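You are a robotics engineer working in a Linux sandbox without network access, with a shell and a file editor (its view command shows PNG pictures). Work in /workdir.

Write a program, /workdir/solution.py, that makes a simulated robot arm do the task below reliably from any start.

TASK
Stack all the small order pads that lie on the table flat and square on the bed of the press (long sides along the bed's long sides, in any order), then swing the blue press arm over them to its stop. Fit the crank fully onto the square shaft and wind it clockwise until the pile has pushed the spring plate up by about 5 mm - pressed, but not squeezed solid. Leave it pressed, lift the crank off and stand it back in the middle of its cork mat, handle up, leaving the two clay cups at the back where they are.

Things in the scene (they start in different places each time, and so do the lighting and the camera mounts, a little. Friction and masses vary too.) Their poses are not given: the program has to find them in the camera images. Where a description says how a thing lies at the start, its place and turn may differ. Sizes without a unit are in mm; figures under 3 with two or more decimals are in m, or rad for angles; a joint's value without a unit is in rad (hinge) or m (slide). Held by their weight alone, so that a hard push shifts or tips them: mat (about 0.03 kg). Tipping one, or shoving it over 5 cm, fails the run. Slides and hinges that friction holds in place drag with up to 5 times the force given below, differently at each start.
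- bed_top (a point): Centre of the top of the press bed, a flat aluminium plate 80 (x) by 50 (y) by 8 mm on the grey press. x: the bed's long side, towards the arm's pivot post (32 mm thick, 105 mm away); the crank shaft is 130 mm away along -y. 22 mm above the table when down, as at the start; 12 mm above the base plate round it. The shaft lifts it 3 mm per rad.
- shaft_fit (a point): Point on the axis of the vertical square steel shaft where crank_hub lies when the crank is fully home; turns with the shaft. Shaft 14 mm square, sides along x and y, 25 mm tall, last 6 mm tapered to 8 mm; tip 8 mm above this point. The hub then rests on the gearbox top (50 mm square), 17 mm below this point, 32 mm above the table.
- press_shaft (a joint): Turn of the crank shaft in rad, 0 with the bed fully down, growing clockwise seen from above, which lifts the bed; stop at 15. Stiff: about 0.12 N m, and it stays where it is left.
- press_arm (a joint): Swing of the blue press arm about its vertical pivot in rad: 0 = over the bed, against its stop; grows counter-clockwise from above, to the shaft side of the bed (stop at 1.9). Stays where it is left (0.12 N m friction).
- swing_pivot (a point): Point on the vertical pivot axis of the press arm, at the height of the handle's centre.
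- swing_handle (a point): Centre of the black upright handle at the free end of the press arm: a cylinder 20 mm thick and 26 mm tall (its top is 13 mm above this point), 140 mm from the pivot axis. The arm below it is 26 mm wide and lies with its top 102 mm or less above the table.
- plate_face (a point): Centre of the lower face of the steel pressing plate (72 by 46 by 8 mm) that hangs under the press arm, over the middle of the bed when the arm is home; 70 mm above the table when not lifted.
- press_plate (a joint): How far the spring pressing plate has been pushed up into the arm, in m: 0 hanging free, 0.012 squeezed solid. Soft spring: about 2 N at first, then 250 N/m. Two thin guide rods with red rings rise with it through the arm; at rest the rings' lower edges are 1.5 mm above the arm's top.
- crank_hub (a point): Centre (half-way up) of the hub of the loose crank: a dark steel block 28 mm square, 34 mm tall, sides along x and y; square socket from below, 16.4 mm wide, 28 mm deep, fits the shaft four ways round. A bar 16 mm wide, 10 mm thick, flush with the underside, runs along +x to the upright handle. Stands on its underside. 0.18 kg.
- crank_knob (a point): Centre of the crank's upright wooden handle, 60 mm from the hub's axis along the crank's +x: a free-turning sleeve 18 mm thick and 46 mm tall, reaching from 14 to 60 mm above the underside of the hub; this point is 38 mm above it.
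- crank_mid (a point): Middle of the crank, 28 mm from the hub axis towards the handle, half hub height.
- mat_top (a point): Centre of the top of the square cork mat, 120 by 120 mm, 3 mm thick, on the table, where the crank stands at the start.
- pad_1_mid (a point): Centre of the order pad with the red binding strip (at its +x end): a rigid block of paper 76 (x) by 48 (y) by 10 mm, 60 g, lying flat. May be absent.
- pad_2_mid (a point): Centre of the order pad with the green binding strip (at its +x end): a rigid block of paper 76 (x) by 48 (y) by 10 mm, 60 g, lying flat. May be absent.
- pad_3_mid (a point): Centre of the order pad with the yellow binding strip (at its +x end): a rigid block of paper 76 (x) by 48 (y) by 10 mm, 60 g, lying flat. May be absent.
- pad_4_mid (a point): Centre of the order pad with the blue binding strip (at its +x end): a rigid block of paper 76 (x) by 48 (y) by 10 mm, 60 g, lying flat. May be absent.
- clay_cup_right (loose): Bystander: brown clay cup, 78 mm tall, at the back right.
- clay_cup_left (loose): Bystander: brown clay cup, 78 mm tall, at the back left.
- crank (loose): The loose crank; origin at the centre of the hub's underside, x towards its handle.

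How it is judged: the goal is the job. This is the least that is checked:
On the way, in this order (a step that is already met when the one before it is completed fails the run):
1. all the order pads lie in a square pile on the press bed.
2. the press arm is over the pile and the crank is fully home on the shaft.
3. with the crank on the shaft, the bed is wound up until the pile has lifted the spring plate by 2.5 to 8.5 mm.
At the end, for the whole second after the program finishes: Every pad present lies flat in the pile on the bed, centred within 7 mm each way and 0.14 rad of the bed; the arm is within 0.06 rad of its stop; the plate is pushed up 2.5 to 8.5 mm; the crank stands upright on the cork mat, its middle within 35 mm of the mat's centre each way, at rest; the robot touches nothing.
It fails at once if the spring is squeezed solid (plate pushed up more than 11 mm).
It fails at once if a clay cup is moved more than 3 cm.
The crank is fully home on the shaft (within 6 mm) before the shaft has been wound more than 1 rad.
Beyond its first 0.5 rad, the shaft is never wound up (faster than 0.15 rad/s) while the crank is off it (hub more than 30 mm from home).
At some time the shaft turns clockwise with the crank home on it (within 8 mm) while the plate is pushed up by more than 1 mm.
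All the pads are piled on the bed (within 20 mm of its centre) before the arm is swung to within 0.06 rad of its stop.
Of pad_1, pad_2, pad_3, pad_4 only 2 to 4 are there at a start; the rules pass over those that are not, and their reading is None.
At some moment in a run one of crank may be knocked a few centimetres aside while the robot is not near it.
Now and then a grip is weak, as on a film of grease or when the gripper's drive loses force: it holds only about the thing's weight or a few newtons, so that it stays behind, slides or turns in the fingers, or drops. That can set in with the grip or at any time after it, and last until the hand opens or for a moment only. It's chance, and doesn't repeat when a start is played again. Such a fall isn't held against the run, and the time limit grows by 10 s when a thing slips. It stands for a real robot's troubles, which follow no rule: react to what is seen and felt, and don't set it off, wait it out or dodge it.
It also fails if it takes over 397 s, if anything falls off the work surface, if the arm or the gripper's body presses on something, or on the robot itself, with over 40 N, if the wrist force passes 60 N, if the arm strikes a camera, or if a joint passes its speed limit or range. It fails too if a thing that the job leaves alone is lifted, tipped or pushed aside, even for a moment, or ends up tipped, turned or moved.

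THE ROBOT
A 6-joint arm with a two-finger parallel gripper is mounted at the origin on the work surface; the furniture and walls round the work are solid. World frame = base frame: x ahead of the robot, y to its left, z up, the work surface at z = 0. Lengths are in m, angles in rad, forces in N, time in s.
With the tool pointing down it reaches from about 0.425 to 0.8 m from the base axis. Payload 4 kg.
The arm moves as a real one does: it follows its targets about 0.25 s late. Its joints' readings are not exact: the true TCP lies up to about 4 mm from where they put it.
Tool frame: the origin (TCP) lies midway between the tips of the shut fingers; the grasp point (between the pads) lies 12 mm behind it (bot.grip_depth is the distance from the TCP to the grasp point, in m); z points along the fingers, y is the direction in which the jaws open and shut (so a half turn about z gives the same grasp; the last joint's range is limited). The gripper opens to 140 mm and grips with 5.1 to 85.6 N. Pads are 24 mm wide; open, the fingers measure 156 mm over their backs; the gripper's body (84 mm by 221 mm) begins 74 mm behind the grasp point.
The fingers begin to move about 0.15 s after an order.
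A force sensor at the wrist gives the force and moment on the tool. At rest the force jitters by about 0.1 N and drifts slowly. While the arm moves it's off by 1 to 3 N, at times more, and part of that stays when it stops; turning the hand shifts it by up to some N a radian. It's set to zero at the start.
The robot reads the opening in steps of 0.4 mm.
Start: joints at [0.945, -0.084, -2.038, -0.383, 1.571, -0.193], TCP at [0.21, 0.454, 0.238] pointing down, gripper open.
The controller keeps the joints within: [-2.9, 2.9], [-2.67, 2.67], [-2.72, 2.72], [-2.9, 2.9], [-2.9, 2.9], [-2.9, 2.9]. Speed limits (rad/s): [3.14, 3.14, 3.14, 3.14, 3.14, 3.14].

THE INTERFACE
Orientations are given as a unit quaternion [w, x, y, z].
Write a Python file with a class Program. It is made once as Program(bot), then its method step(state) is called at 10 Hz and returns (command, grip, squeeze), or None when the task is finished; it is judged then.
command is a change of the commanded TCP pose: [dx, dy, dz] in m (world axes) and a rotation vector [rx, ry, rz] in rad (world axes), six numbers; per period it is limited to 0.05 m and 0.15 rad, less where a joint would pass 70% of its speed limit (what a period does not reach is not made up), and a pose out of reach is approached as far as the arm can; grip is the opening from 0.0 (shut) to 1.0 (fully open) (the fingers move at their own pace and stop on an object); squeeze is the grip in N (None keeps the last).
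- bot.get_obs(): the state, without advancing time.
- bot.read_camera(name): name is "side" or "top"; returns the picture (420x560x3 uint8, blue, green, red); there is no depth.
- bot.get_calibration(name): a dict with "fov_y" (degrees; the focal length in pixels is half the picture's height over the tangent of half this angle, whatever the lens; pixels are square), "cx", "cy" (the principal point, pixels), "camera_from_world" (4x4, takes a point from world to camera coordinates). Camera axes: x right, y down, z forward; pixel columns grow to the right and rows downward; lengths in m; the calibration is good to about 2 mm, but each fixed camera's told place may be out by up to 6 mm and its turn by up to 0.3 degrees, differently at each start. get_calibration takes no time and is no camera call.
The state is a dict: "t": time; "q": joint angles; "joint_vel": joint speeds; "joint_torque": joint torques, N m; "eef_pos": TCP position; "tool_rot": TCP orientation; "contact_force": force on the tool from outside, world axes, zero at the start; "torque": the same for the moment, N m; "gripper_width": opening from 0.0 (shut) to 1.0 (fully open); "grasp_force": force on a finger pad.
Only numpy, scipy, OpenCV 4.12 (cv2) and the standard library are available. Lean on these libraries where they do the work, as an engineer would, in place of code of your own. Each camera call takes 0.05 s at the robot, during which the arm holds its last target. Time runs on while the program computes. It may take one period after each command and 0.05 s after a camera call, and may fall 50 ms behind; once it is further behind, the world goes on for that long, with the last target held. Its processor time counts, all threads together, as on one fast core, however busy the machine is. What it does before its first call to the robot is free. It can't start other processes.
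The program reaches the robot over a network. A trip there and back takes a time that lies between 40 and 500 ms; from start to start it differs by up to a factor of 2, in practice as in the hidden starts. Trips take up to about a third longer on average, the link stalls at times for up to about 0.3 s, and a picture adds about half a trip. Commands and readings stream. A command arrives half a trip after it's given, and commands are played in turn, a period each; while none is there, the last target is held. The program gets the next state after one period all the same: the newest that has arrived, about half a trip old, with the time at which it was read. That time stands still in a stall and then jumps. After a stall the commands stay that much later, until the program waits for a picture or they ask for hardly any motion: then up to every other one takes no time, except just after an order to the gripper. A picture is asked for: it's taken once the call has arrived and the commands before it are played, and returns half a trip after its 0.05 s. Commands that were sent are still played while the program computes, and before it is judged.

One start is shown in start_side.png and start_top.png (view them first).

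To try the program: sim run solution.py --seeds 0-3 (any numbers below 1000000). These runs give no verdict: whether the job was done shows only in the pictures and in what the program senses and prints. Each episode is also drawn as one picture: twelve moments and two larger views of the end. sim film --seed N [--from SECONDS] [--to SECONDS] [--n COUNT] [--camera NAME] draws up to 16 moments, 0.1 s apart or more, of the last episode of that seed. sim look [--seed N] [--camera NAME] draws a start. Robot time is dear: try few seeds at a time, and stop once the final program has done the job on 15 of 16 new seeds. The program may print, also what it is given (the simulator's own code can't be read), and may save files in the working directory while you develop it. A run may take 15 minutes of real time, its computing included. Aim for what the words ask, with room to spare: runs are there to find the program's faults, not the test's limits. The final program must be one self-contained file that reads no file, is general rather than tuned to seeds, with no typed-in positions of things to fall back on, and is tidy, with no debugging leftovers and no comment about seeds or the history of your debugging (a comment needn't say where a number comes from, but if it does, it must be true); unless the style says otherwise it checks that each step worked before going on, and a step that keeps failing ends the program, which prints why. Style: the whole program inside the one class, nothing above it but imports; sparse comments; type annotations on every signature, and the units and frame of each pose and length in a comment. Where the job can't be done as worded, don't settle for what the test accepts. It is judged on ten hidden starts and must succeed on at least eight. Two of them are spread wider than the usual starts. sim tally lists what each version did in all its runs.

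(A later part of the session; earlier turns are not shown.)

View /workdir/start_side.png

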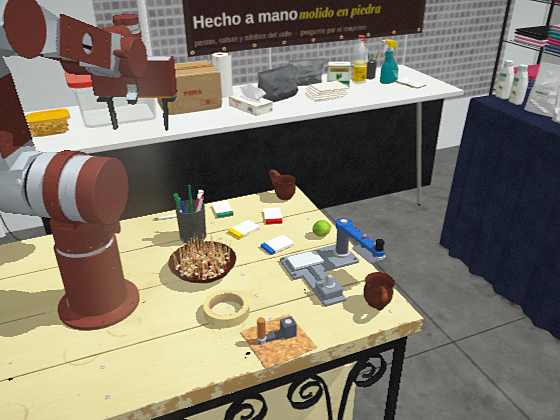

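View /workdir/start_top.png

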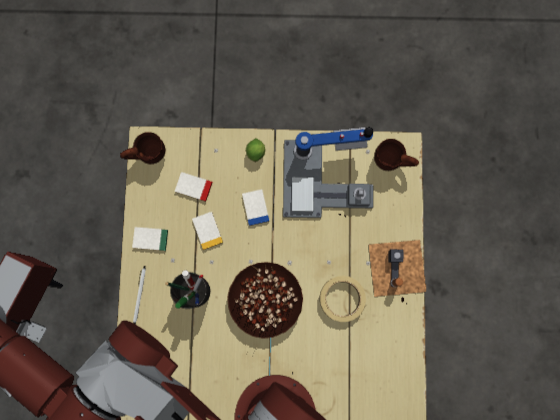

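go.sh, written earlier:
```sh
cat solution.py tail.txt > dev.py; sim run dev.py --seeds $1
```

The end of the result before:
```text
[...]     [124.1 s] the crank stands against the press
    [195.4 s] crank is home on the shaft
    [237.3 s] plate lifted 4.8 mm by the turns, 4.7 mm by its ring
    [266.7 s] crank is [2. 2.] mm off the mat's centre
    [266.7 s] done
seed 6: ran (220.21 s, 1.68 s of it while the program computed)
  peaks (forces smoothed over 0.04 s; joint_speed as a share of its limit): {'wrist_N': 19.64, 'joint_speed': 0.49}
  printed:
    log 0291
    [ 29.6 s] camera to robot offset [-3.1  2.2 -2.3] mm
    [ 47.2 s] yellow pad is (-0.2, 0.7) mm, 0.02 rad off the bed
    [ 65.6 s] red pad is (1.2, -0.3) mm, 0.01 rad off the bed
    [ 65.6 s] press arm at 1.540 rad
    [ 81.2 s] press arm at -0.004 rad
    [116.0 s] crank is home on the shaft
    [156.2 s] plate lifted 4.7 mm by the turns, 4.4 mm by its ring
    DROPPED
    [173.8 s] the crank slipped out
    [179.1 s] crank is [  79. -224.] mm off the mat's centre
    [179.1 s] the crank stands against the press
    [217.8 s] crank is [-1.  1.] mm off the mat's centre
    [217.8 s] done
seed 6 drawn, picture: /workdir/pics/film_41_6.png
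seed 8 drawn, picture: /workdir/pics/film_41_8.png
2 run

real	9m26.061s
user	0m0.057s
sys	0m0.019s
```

```bash
cd /workdir && cat solution.py | sed -n 1,420p
```

```bash
cd /workdir && cat solution.py | sed -n 420,830p
```

```bash
cd /workdir && cat solution.py | sed -n 830,1200p; cat go.sh weak.py util.py
```

```text
from collections.abc import Callable, Generator
from itertools import product
from typing import Any

import cv2
import numpy as np
from scipy import ndimage, optimize
from scipy.spatial.transform import Rotation


class Program:
    """Piles the pads on the press, closes it, winds it with the crank and puts the crank back.

    Lengths are in m, angles in rad, forces in N. A pose is (x, y, yaw) on the table, z is up.
    Frames: "seen" is the world as the top camera reports it, "robot" is the world as the joints
    report it (seen + self.offset, found by touch), "press" has its origin under the bed's centre.
    The tool points down; its yaw is that of its x axis, so the jaws close along yaw + pi/2.
    """

    Act = Generator[np.ndarray, None, Any]  # yields one command a period
    Box = tuple[np.ndarray, tuple[float, float], float]  # pose (seen frame), half sizes, height; m

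    # Press frame, m; heights are above the table.
    BED_HALF = (0.040, 0.025)
    BED_Z = 0.022
    PIVOT = (0.105, 0.0)
    SHAFT = (0.0, -0.130)
    ROD = (0.022, 0.0)
    GEARBOX_Z = 0.032
    PLATE_Z = 0.070
    ARM_Z = 0.102
    CAP_Z = 0.108
    ARM_LENGTH = 0.140

    LIFT_WANTED = 0.005  # m, of the spring plate
    LIFT_PER_RAD = 0.003  # m, of the bed
    SOCKET_PLAY = 0.19  # rad that the crank turns before it drives the shaft
    EASE_OFF = 0.1  # rad that the crank is turned back after a stroke, to free it

    # The thing's own frame, m.
    PAD_HALF = (0.038, 0.024)
    PAD_THICK = 0.010
    STRIP_WIDTH = 0.014
    MAT_HALF = (0.060, 0.060)
    MAT_Z = 0.003
    HUB_WIDTH = 0.028
    KNOB_X = 0.060
    CRANK_MID_X = 0.028
    BAR_TIP_X = 0.070
    PAD_GRIP_Z = 0.003  # fingertips above the underside
    HUB_GRIP_Z = 0.016

    # Tool frame, m.
    STROKE = 0.140
    BODY_HALF = (0.042, 0.111)
    BODY_Z = 0.086

    # Fingertip heights above the table, m.
    OVER_PENS_Z = 0.195
    TRAVEL_Z = 0.145
    PAD_CARRY_Z = 0.120
    CRANK_CARRY_Z = 0.093

    NEAREST = 0.33  # m from the base axis; the tool cannot work closer in
    WRIST_RANGE = 2.72  # rad
    LIGHT, GENTLE, FIRM = 5.1, 16.0, 60.0  # N; a gentle grip slips before a contact gets hard

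    def __init__(self, bot: Any) -> None:
        self.bot = bot
        self.cameras = {name: self.camera_matrix(name) for name in ("top", "side")}
        self.state: dict[str, Any] = {}
        self.pos = np.zeros(3)  # commanded TCP, robot frame, m
        self.yaw = 0.0  # commanded tool yaw, rad, not wrapped
        self.tilt = 0.0  # commanded lean of the body towards the tool's +x, rad
        self.opening = self.STROKE  # m
        self.squeeze = self.GENTLE
        self.offset = np.zeros(3)  # robot frame minus seen frame, m
        self.side_bias = np.zeros(2)  # the side camera's disagreement with the top one, pixels
        self.felt_along = np.array([0.0, 1.0, 0.0])  # direction of the last probe, robot frame
        self.doubted = np.zeros(3)  # a crank pose that the side camera disputed, seen frame
        self.job = self.run()

    def step(self, state: dict[str, Any]) -> tuple[np.ndarray, float, float] | None:
        self.state = state
        try:
            return next(self.job), self.opening / self.STROKE, self.squeeze
        except StopIteration:
            return None
        except RuntimeError as why:
            self.say(f"giving up: {why}")
            return None

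    def say(self, text: str) -> None:
        print(f"[{self.state['t']:5.1f} s] {text}")

    # ---------------------------------------------------------------- the job

    def run(self) -> Act:
        self.pos, self.yaw = self.tcp.copy(), self.tool_yaw()
        self.park = (self.pos.copy(), self.yaw)  # robot frame; from here the work is in full view
        self.wrist_bias = self.state["q"][5] + self.yaw - np.arctan2(self.pos[1], self.pos[0])  # rad
        self.look()
        self.press = self.find_press()  # pose, seen frame
        self.mat = self.find_mat()  # pose, seen frame
        self.pen_cups = self.find_pen_cups()  # (x, y) each, seen frame, m
        self.align_cameras()
        yield from self.calibrate()
        count = yield from self.stack_pads()
        yield from self.close_press()
        yield from self.probe_shaft(np.pi / 2)
        yield from self.press_pile(count)
        yield from self.return_crank()
        self.say("done")

    def align_cameras(self) -> None:
        """Measures self.side_bias on the crank, if the last look shows it standing on its mat."""
        crank = self.find_crank(self.MAT_Z)
        if crank is not None and self.on_mat(crank):
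            shift = self.side_shift(crank, self.MAT_Z, self.pictures["side"], whole=True)
            self.side_bias = self.side_bias if shift is None else shift

    def calibrate(self) -> Act:
        """Measures self.offset by feeling the pivot cap, the shaft and the gearbox top."""
        yaw = self.press[2] + self.find_arm()
        yield from self.probe(self.on_press(self.PIVOT, self.CAP_Z - 0.014), yaw, 0.040)
        yield from self.rise()
        yield from self.probe_shaft(0.0)
        yield from self.open(0.032)
        yield from self.move_z(self.GEARBOX_Z + 0.006)
        touch = yield from self.lower(self.GEARBOX_Z - 0.007, lead=0.0008, limit=3.0)
        if touch is None:
            raise RuntimeError("the gearbox top was not felt")
        self.offset[2] = self.tcp[2] - self.GEARBOX_Z
        self.say(f"camera to robot offset {np.round(self.offset * 1000, 1)} mm")

    def probe_shaft(self, turn: float) -> Act:
        """turn: tool yaw in the press frame, rad."""
        point = self.on_press(self.SHAFT, self.GEARBOX_Z + 0.010)
        yield from self.probe(point, self.press[2] + turn, 0.014)

    def probe(self, point: np.ndarray, yaw: float, size: float) -> Act:
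        """Centres the jaws on a fixed part, size m thick, at point (seen frame, m) and
        corrects self.offset along them."""
        yaw = self.reachable_yaws(point, yaw)[0]
        across = np.array([-np.sin(yaw), np.cos(yaw), 0.0])
        self.opening = size + 0.044
        yield from self.hover(point, yaw)
        yield from self.move_z(point[2])
        zero = yield from self.mean_force()
        yield from self.close(self.LIGHT)
        for _ in range(6):
            push = ((yield from self.mean_force()) - zero) @ across
            slack = max(self.width - size, 0.0) / 2
            if self.width < size / 2:
                break
            bend = (self.tcp - self.pos) @ across
            if slack < 0.0005 and abs(bend) < 0.001:
                free = np.cross(self.felt_along, (0, 0, 1))  # keeps what the last probe found
                self.offset += free * ((self.tcp - point - self.offset) @ across) / (free @ across)
                self.felt_along = across
                yield from self.open(size + 0.020)
                return
            shift = bend + np.sign(push) * slack
            yield from self.glide(self.pos + shift * across, self.yaw, 0.03)
            yield from self.wait(8)
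        raise RuntimeError("the press was not felt where it was seen")

    def stack_pads(self) -> Act:
        """Returns the number of pads piled."""
        loose = self.find_pads(self.PAD_THICK)  # colour -> last known pose, seen frame
        if len(loose) < 2:
            raise RuntimeError("fewer than two pads were found")
        homes = dict(loose)
        pile: list[str] = []
        stray = None
        for _ in range(len(homes) + 8):
            top = self.BED_Z + self.PAD_THICK * len(pile)
            plans = {c: self.plan_pad_grasp(c, loose, top) for c in ([stray] if stray else loose)}
            colour = min(plans, key=lambda c: plans[c]["cost"])
            away = np.hypot(*(loose[colour] - self.press)[:2])
            if pile and 0.012 < away < 0.060:
                # It fell on the pile: clear it off, so that the pad under it can be checked.
                yield from self.carry_pad(loose[colour], plans[colour], homes[colour], 0.0)
            else:
                yield from self.carry_pad(loose[colour], plans[colour], self.press, top)
            yield from self.survey()
            stray = self.review_pile(colour, pile, loose)
            if not loose:
                return len(pile)
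        raise RuntimeError("the pads would not stay in a square pile")

    def review_pile(self, moved: str, pile: list[str], loose: dict[str, np.ndarray]) -> str | None:
        """Updates pile and loose (poses, seen frame); returns the pad to deal with next, if any."""
        top = self.BED_Z + self.PAD_THICK * len(pile)
        loose.update({c: pose for c, pose in self.find_pads(self.PAD_THICK).items() if c not in pile})
        pose = self.find_either_side(moved, top + self.PAD_THICK)
        if pose is None:
            raise RuntimeError(f"the {moved} pad is lost from sight")
        x, y, yaw = self.relative(self.press, pose)
        self.say(f"{moved} pad is ({x * 1000:.1f}, {y * 1000:.1f}) mm, {self.wrap(2 * yaw) / 2:.2f} rad off the bed")
        if self.is_square(pose):
            pile.append(moved)
            del loose[moved]
            return None
        if self.gap(self.press, self.BED_HALF, pose[None]) > 0:
            lower = self.find_either_side(moved, self.PAD_THICK)
            pose = pose if lower is None else lower
        loose[moved] = pose
        if pile and np.hypot(x, y) > 0.080:
            under = self.find_pad(pile[-1], top)
            if under is not None and not self.is_square(under, slack=1.25):
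                moved = pile.pop()
                loose[moved] = under
        return moved

    def is_square(self, pad: np.ndarray, slack: float = 1.0) -> bool:
        """pad: pose, seen frame."""
        x, y, yaw = self.relative(self.press, pad)
        return max(abs(x), abs(y)) < 0.004 * slack and abs(np.sin(yaw)) < 0.08 * slack

    def plan_pad_grasp(self, colour: str, loose: dict[str, np.ndarray], top: float) -> dict[str, Any]:
        """The grasp that best clears everything. loose: poses, seen frame; top: pile height, m.

        In the result "grip" is the tool's pose in the pad's frame, "z" its height above the table,
        "size" the pad's width between the jaws and "room" the gap at each jaw, all in m."""
        pad = loose[colour]
        boxes = [(pose, self.PAD_HALF, self.PAD_THICK) for c, pose in loose.items() if c != colour]
        boxes += self.press_boxes(top)
        base = max([z for pose, half, z in boxes if self.gap(pose, half, pad[None]) < 0], default=0.0)
        sheet = self.place(pad, self.grid(self.PAD_HALF, 0))
        flat = (np.hypot(*(pad - self.press)[:2]) < 0.012
                or all(self.gap(pose, half, sheet) > 0 for pose, half, _ in boxes))
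        clutter = self.clutter_distance([(pad, self.PAD_HALF, self.PAD_THICK), *boxes])
        arm, arm_half, _ = self.arm_box()
        bracket = self.grid((0.020, 0.020), 0) - (0.058, 0, 0)  # on the gripper's body, tool frame
        body = np.vstack([self.grid(self.BODY_HALF, 0), bracket])
        grips = [(x, 0, 0) for x in (0, -0.01, 0.01, -0.02, 0.02)]
        grips += [(0, y, np.pi / 2) for y in (0, -0.008, 0.008)]
        plans = []
        for grip, room in product(grips, (0.009, 0.006)):
            size = 2 * self.PAD_HALF[0 if grip[2] else 1]
            tool = self.compose(pad, grip)
            fingers = self.fingertips(tool, size + 2 * room)
            gaps = [(self.gap(pose, half, fingers), z) for pose, half, z in boxes if z > base]
            floor = max([z for gap, z in gaps if gap < 0.003], default=base)
            finger_gap = min([gap for gap, _ in gaps] + [self.pen_gap(fingers)]
                             + [self.sample(clutter, fingers + (0, 0, z)).min() for z in (0.005, 0.05)])
            at_bed = self.pen_gap(self.place(self.compose(self.press, grip), self.grid(self.BODY_HALF, 0)))
            for yaw in self.reachable_yaws(tool, tool[2]):
                outline = self.place(np.array([*tool[:2], yaw]), body)
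                body_gap = min(self.pen_gap(outline), at_bed)
                if floor + self.BODY_Z < self.CAP_Z + 0.006:
                    body_gap = min(body_gap, self.gap(arm, arm_half, outline) + 0.008)
                cost = (8 * (floor - base) + 4 * max(0.008 - finger_gap, 0) + 4 * max(0.020 - body_gap, 0)
                        + 0.4 * np.hypot(*grip[:2]) + 0.006 * grip[2] - 2 * room + 0.001 * abs(yaw))
                plans.append({"cost": cost, "grip": grip, "yaw": yaw, "size": size, "room": room,
                              "z": floor + self.PAD_GRIP_Z, "flat": flat})
        return min(plans, key=lambda plan: plan["cost"])

    def carry_pad(self, pad: np.ndarray, plan: dict[str, Any], goal: np.ndarray, z: float) -> Act:
        """Moves a pad from pose pad to pose goal (seen frame) on a surface z m high."""
        pick = self.compose(pad, plan["grip"])
        drops = [self.compose(goal + (0, 0, turn), plan["grip"]) for turn in (0, np.pi)]
        pick_yaw, drop = self.plan_yaws(pick, [plan["yaw"]], drops)
        self.opening = plan["size"] + 2 * plan["room"]
        yield from self.hover(pick, pick_yaw)
        if plan["flat"]:
            yield from self.move_z(plan["z"])
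        else:
            yield from self.feel_down(plan["z"], 0.012)
        if not (yield from self.grasp(plan["size"], self.GENTLE)):
            self.say("the pad was not gripped")
            return
        yield from self.rise(self.PAD_CARRY_Z)
        yield from self.hover(drop, drop[2], self.PAD_CARRY_Z, speed=0.2)
        z += self.PAD_GRIP_Z + 0.001
        if plan["grip"][2] and goal is self.press:
            z = max(z, self.CAP_Z + 0.005 - self.BODY_Z)  # the body reaches over the pivot cap
        if self.holds(plan["size"]):
            yield from self.move_z(z + 0.008)
        if self.holds(plan["size"]):
            yield from self.lower(z, lead=0.003, limit=5.0)
        else:
            self.say("the pad slipped out")
        yield from self.open(plan["size"] + 0.014)

    def close_press(self) -> Act:
        """Swings the arm to its stop by its handle."""
        def handle(angle: float) -> np.ndarray:
            """Grip point, seen frame, m."""
            return self.place(self.arm_pose(angle), np.array([self.ARM_LENGTH, 0, self.ARM_Z + 0.008]))

        for attempt in range(5):
            angle = self.find_arm()
            self.say(f"press arm at {angle:.3f} rad")
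            if angle < 0.03:
                return
            if attempt == 4:
                break
            end = -0.018 - 0.01 * attempt
            yaw = min(self.reachable_yaws(handle(angle), self.press[2] + angle),
                      key=lambda y: abs(self.wrist(handle(0), y - angle)))
            self.opening = 0.044
            yield from self.hover(handle(angle), yaw)
            yield from self.move_z(handle(angle)[2])
            if (yield from self.grasp(0.020, self.LIGHT + 2)):
                zero = yield from self.mean_force()
                for a in angle + (end - angle) * self.ramp((angle - end) / 0.45):
                    if np.linalg.norm(self.force - zero) > 25:
                        break
                    wrist = self.wrist(handle(a), yaw + a - angle)
                    excess = wrist - np.clip(wrist, -self.WRIST_RANGE, self.WRIST_RANGE)
                    yield self.command(handle(a) + self.offset, yaw + a - angle + excess)
                yield from self.wait(9)
                yield from self.open(0.044)
            yield from self.survey()
        raise RuntimeError("the press arm would not reach its stop")

    def press_pile(self, count: int) -> Act:
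        """Fits the crank and winds until the pile of count pads has lifted the plate."""
        rise = self.PLATE_Z + self.LIFT_WANTED - self.BED_Z - count * self.PAD_THICK
        ring = self.ring_height()
        angle = yield from self.fit_crank()  # crank yaw, rad; from here on not wrapped
        goal = angle - rise / self.LIFT_PER_RAD - self.SOCKET_PLAY + self.EASE_OFF
        for _ in range(6):
            angle = yield from self.wind(angle, goal)
            yield from self.survey()
            crank = self.find_crank(self.GEARBOX_Z)
            if crank is None or not self.on_shaft(crank):
                raise RuntimeError("the crank came off the shaft")
            angle += self.wrap(crank[2] - angle)
            if angle < goal + 0.3:
                lift = self.LIFT_WANTED + (goal - angle) * self.LIFT_PER_RAD
                seen = self.ring_height() - ring
                self.say(f"plate lifted {lift * 1000:.1f} mm by the turns, {seen * 1000:.1f} mm by its ring")
                if abs(seen - lift) > 0.004:  # false if the ring is not seen
                    raise RuntimeError("the plate did not rise as the turns say it should")
                return
        raise RuntimeError("the shaft could not be wound far enough")

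    def fit_crank(self) -> Act:
        """Ends with the crank home on the shaft and the fingers open round its hub.
        Returns the crank's yaw, rad."""
        shaft = self.on_press(self.SHAFT, self.GEARBOX_Z)
        seat = np.array([*shaft[:2], self.press[2] - np.pi / 2])  # handle towards the side camera
        stage = np.array([*self.rest_pose()[:2], seat[2]])
        for attempt in range(7):
            if attempt:
                yield from self.survey()
            self.align_cameras()
            yaw = yield from self.pick_crank(seat)
            if yaw is None:
                continue
            for pose in (stage, seat):
                yield from self.hover(pose, yaw, self.CRANK_CARRY_Z, speed=0.12)
                hang = self.CRANK_CARRY_Z - self.HUB_GRIP_Z
                if not (self.holds(self.HUB_WIDTH) and self.crank_is_at(pose, hang, 3.0)):
                    self.say("the crank has slipped in the fingers")
                    break
            else:
                if (yield from self.slide_on(seat)):
                    self.say("crank is home on the shaft")
                    yield from self.open(0.056)
                    return seat[2]
                self.say("the crank did not go on")
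                yield from self.move_z(self.CRANK_CARRY_Z, speed=0.04)
            rest = self.rest_pose()
            yield from self.set_crank_down(rest, yaw + self.wrap(rest[2] - seat[2]))
        raise RuntimeError("the crank could not be fitted")

    def slide_on(self, seat: np.ndarray) -> Act:
        """Lowers the held crank over the shaft to pose seat (seen frame), giving way to the
        taper; True once it is seen to be home."""
        home = self.GEARBOX_Z + self.HUB_GRIP_Z
        yield from self.move_z(home + 0.028, speed=0.05)
        for _ in range(6):
            touch = yield from self.lower(home - 0.002, lead=0.002, limit=7.0)
            if self.crank_is_at(seat, self.GEARBOX_Z, 2.2):
                return True
            if touch is None or not self.holds(self.HUB_WIDTH):
                break
            aside = 0.001 * touch[:2] / max(np.linalg.norm(touch[:2]), 1.0)
            yield from self.glide(self.pos + (*aside, 0.0005), self.yaw, 0.02)
            yield from self.settle()
        return False

    def wind(self, angle: float, goal: float) -> Act:
        """Turns the crank by its hub from yaw angle down to goal (rad, not wrapped), in strokes.
        Returns the yaw reached, and stops early if the hub slips or binds."""
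        shaft = self.on_press(self.SHAFT, self.GEARBOX_Z + self.HUB_GRIP_Z)
        centre = shaft + self.offset
        self.opening = 0.056
        while angle > goal + 0.2:
            first = max(self.reachable_yaws(shaft, angle))
            if np.linalg.norm(self.pos - centre) > 0.03:
                yield from self.hover(shaft, first)
            yield from self.glide(centre, first, 0.12)  # the open fingers pass between hub and handle
            yield from self.settle()
            if not (yield from self.grasp(self.HUB_WIDTH, self.FIRM)):
                break
            zero, width = (yield from self.mean_force()), self.width
            turn = min(angle - goal + self.EASE_OFF, self.WRIST_RANGE - self.wrist(shaft, first))
            stroke = np.r_[turn * self.ramp(turn / 0.7), np.full(3, turn), turn - self.EASE_OFF * self.ramp(0.3)]
            for turned in stroke:
                if abs(self.width - width) > 0.003 or np.linalg.norm(self.force - zero) > 30:
                    self.say("the hub slipped or bound while winding")
                    yield from self.open(0.056)
                    return angle - (first - self.yaw)
                yield self.command(centre, first - turned)
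            yield from self.wait(3)
            yield from self.open(0.056)
            angle -= first - self.yaw
        return angle

    def return_crank(self) -> Act:
        """Lifts the crank off and stands it in the middle of the mat."""
        for attempt in range(7):
            self.mat, crank = self.find_mat(), self.find_crank(self.MAT_Z)
            if attempt and crank is not None:
                error = self.relative(self.mat, self.compose(crank, (self.CRANK_MID_X, 0, 0)))[:2]
```

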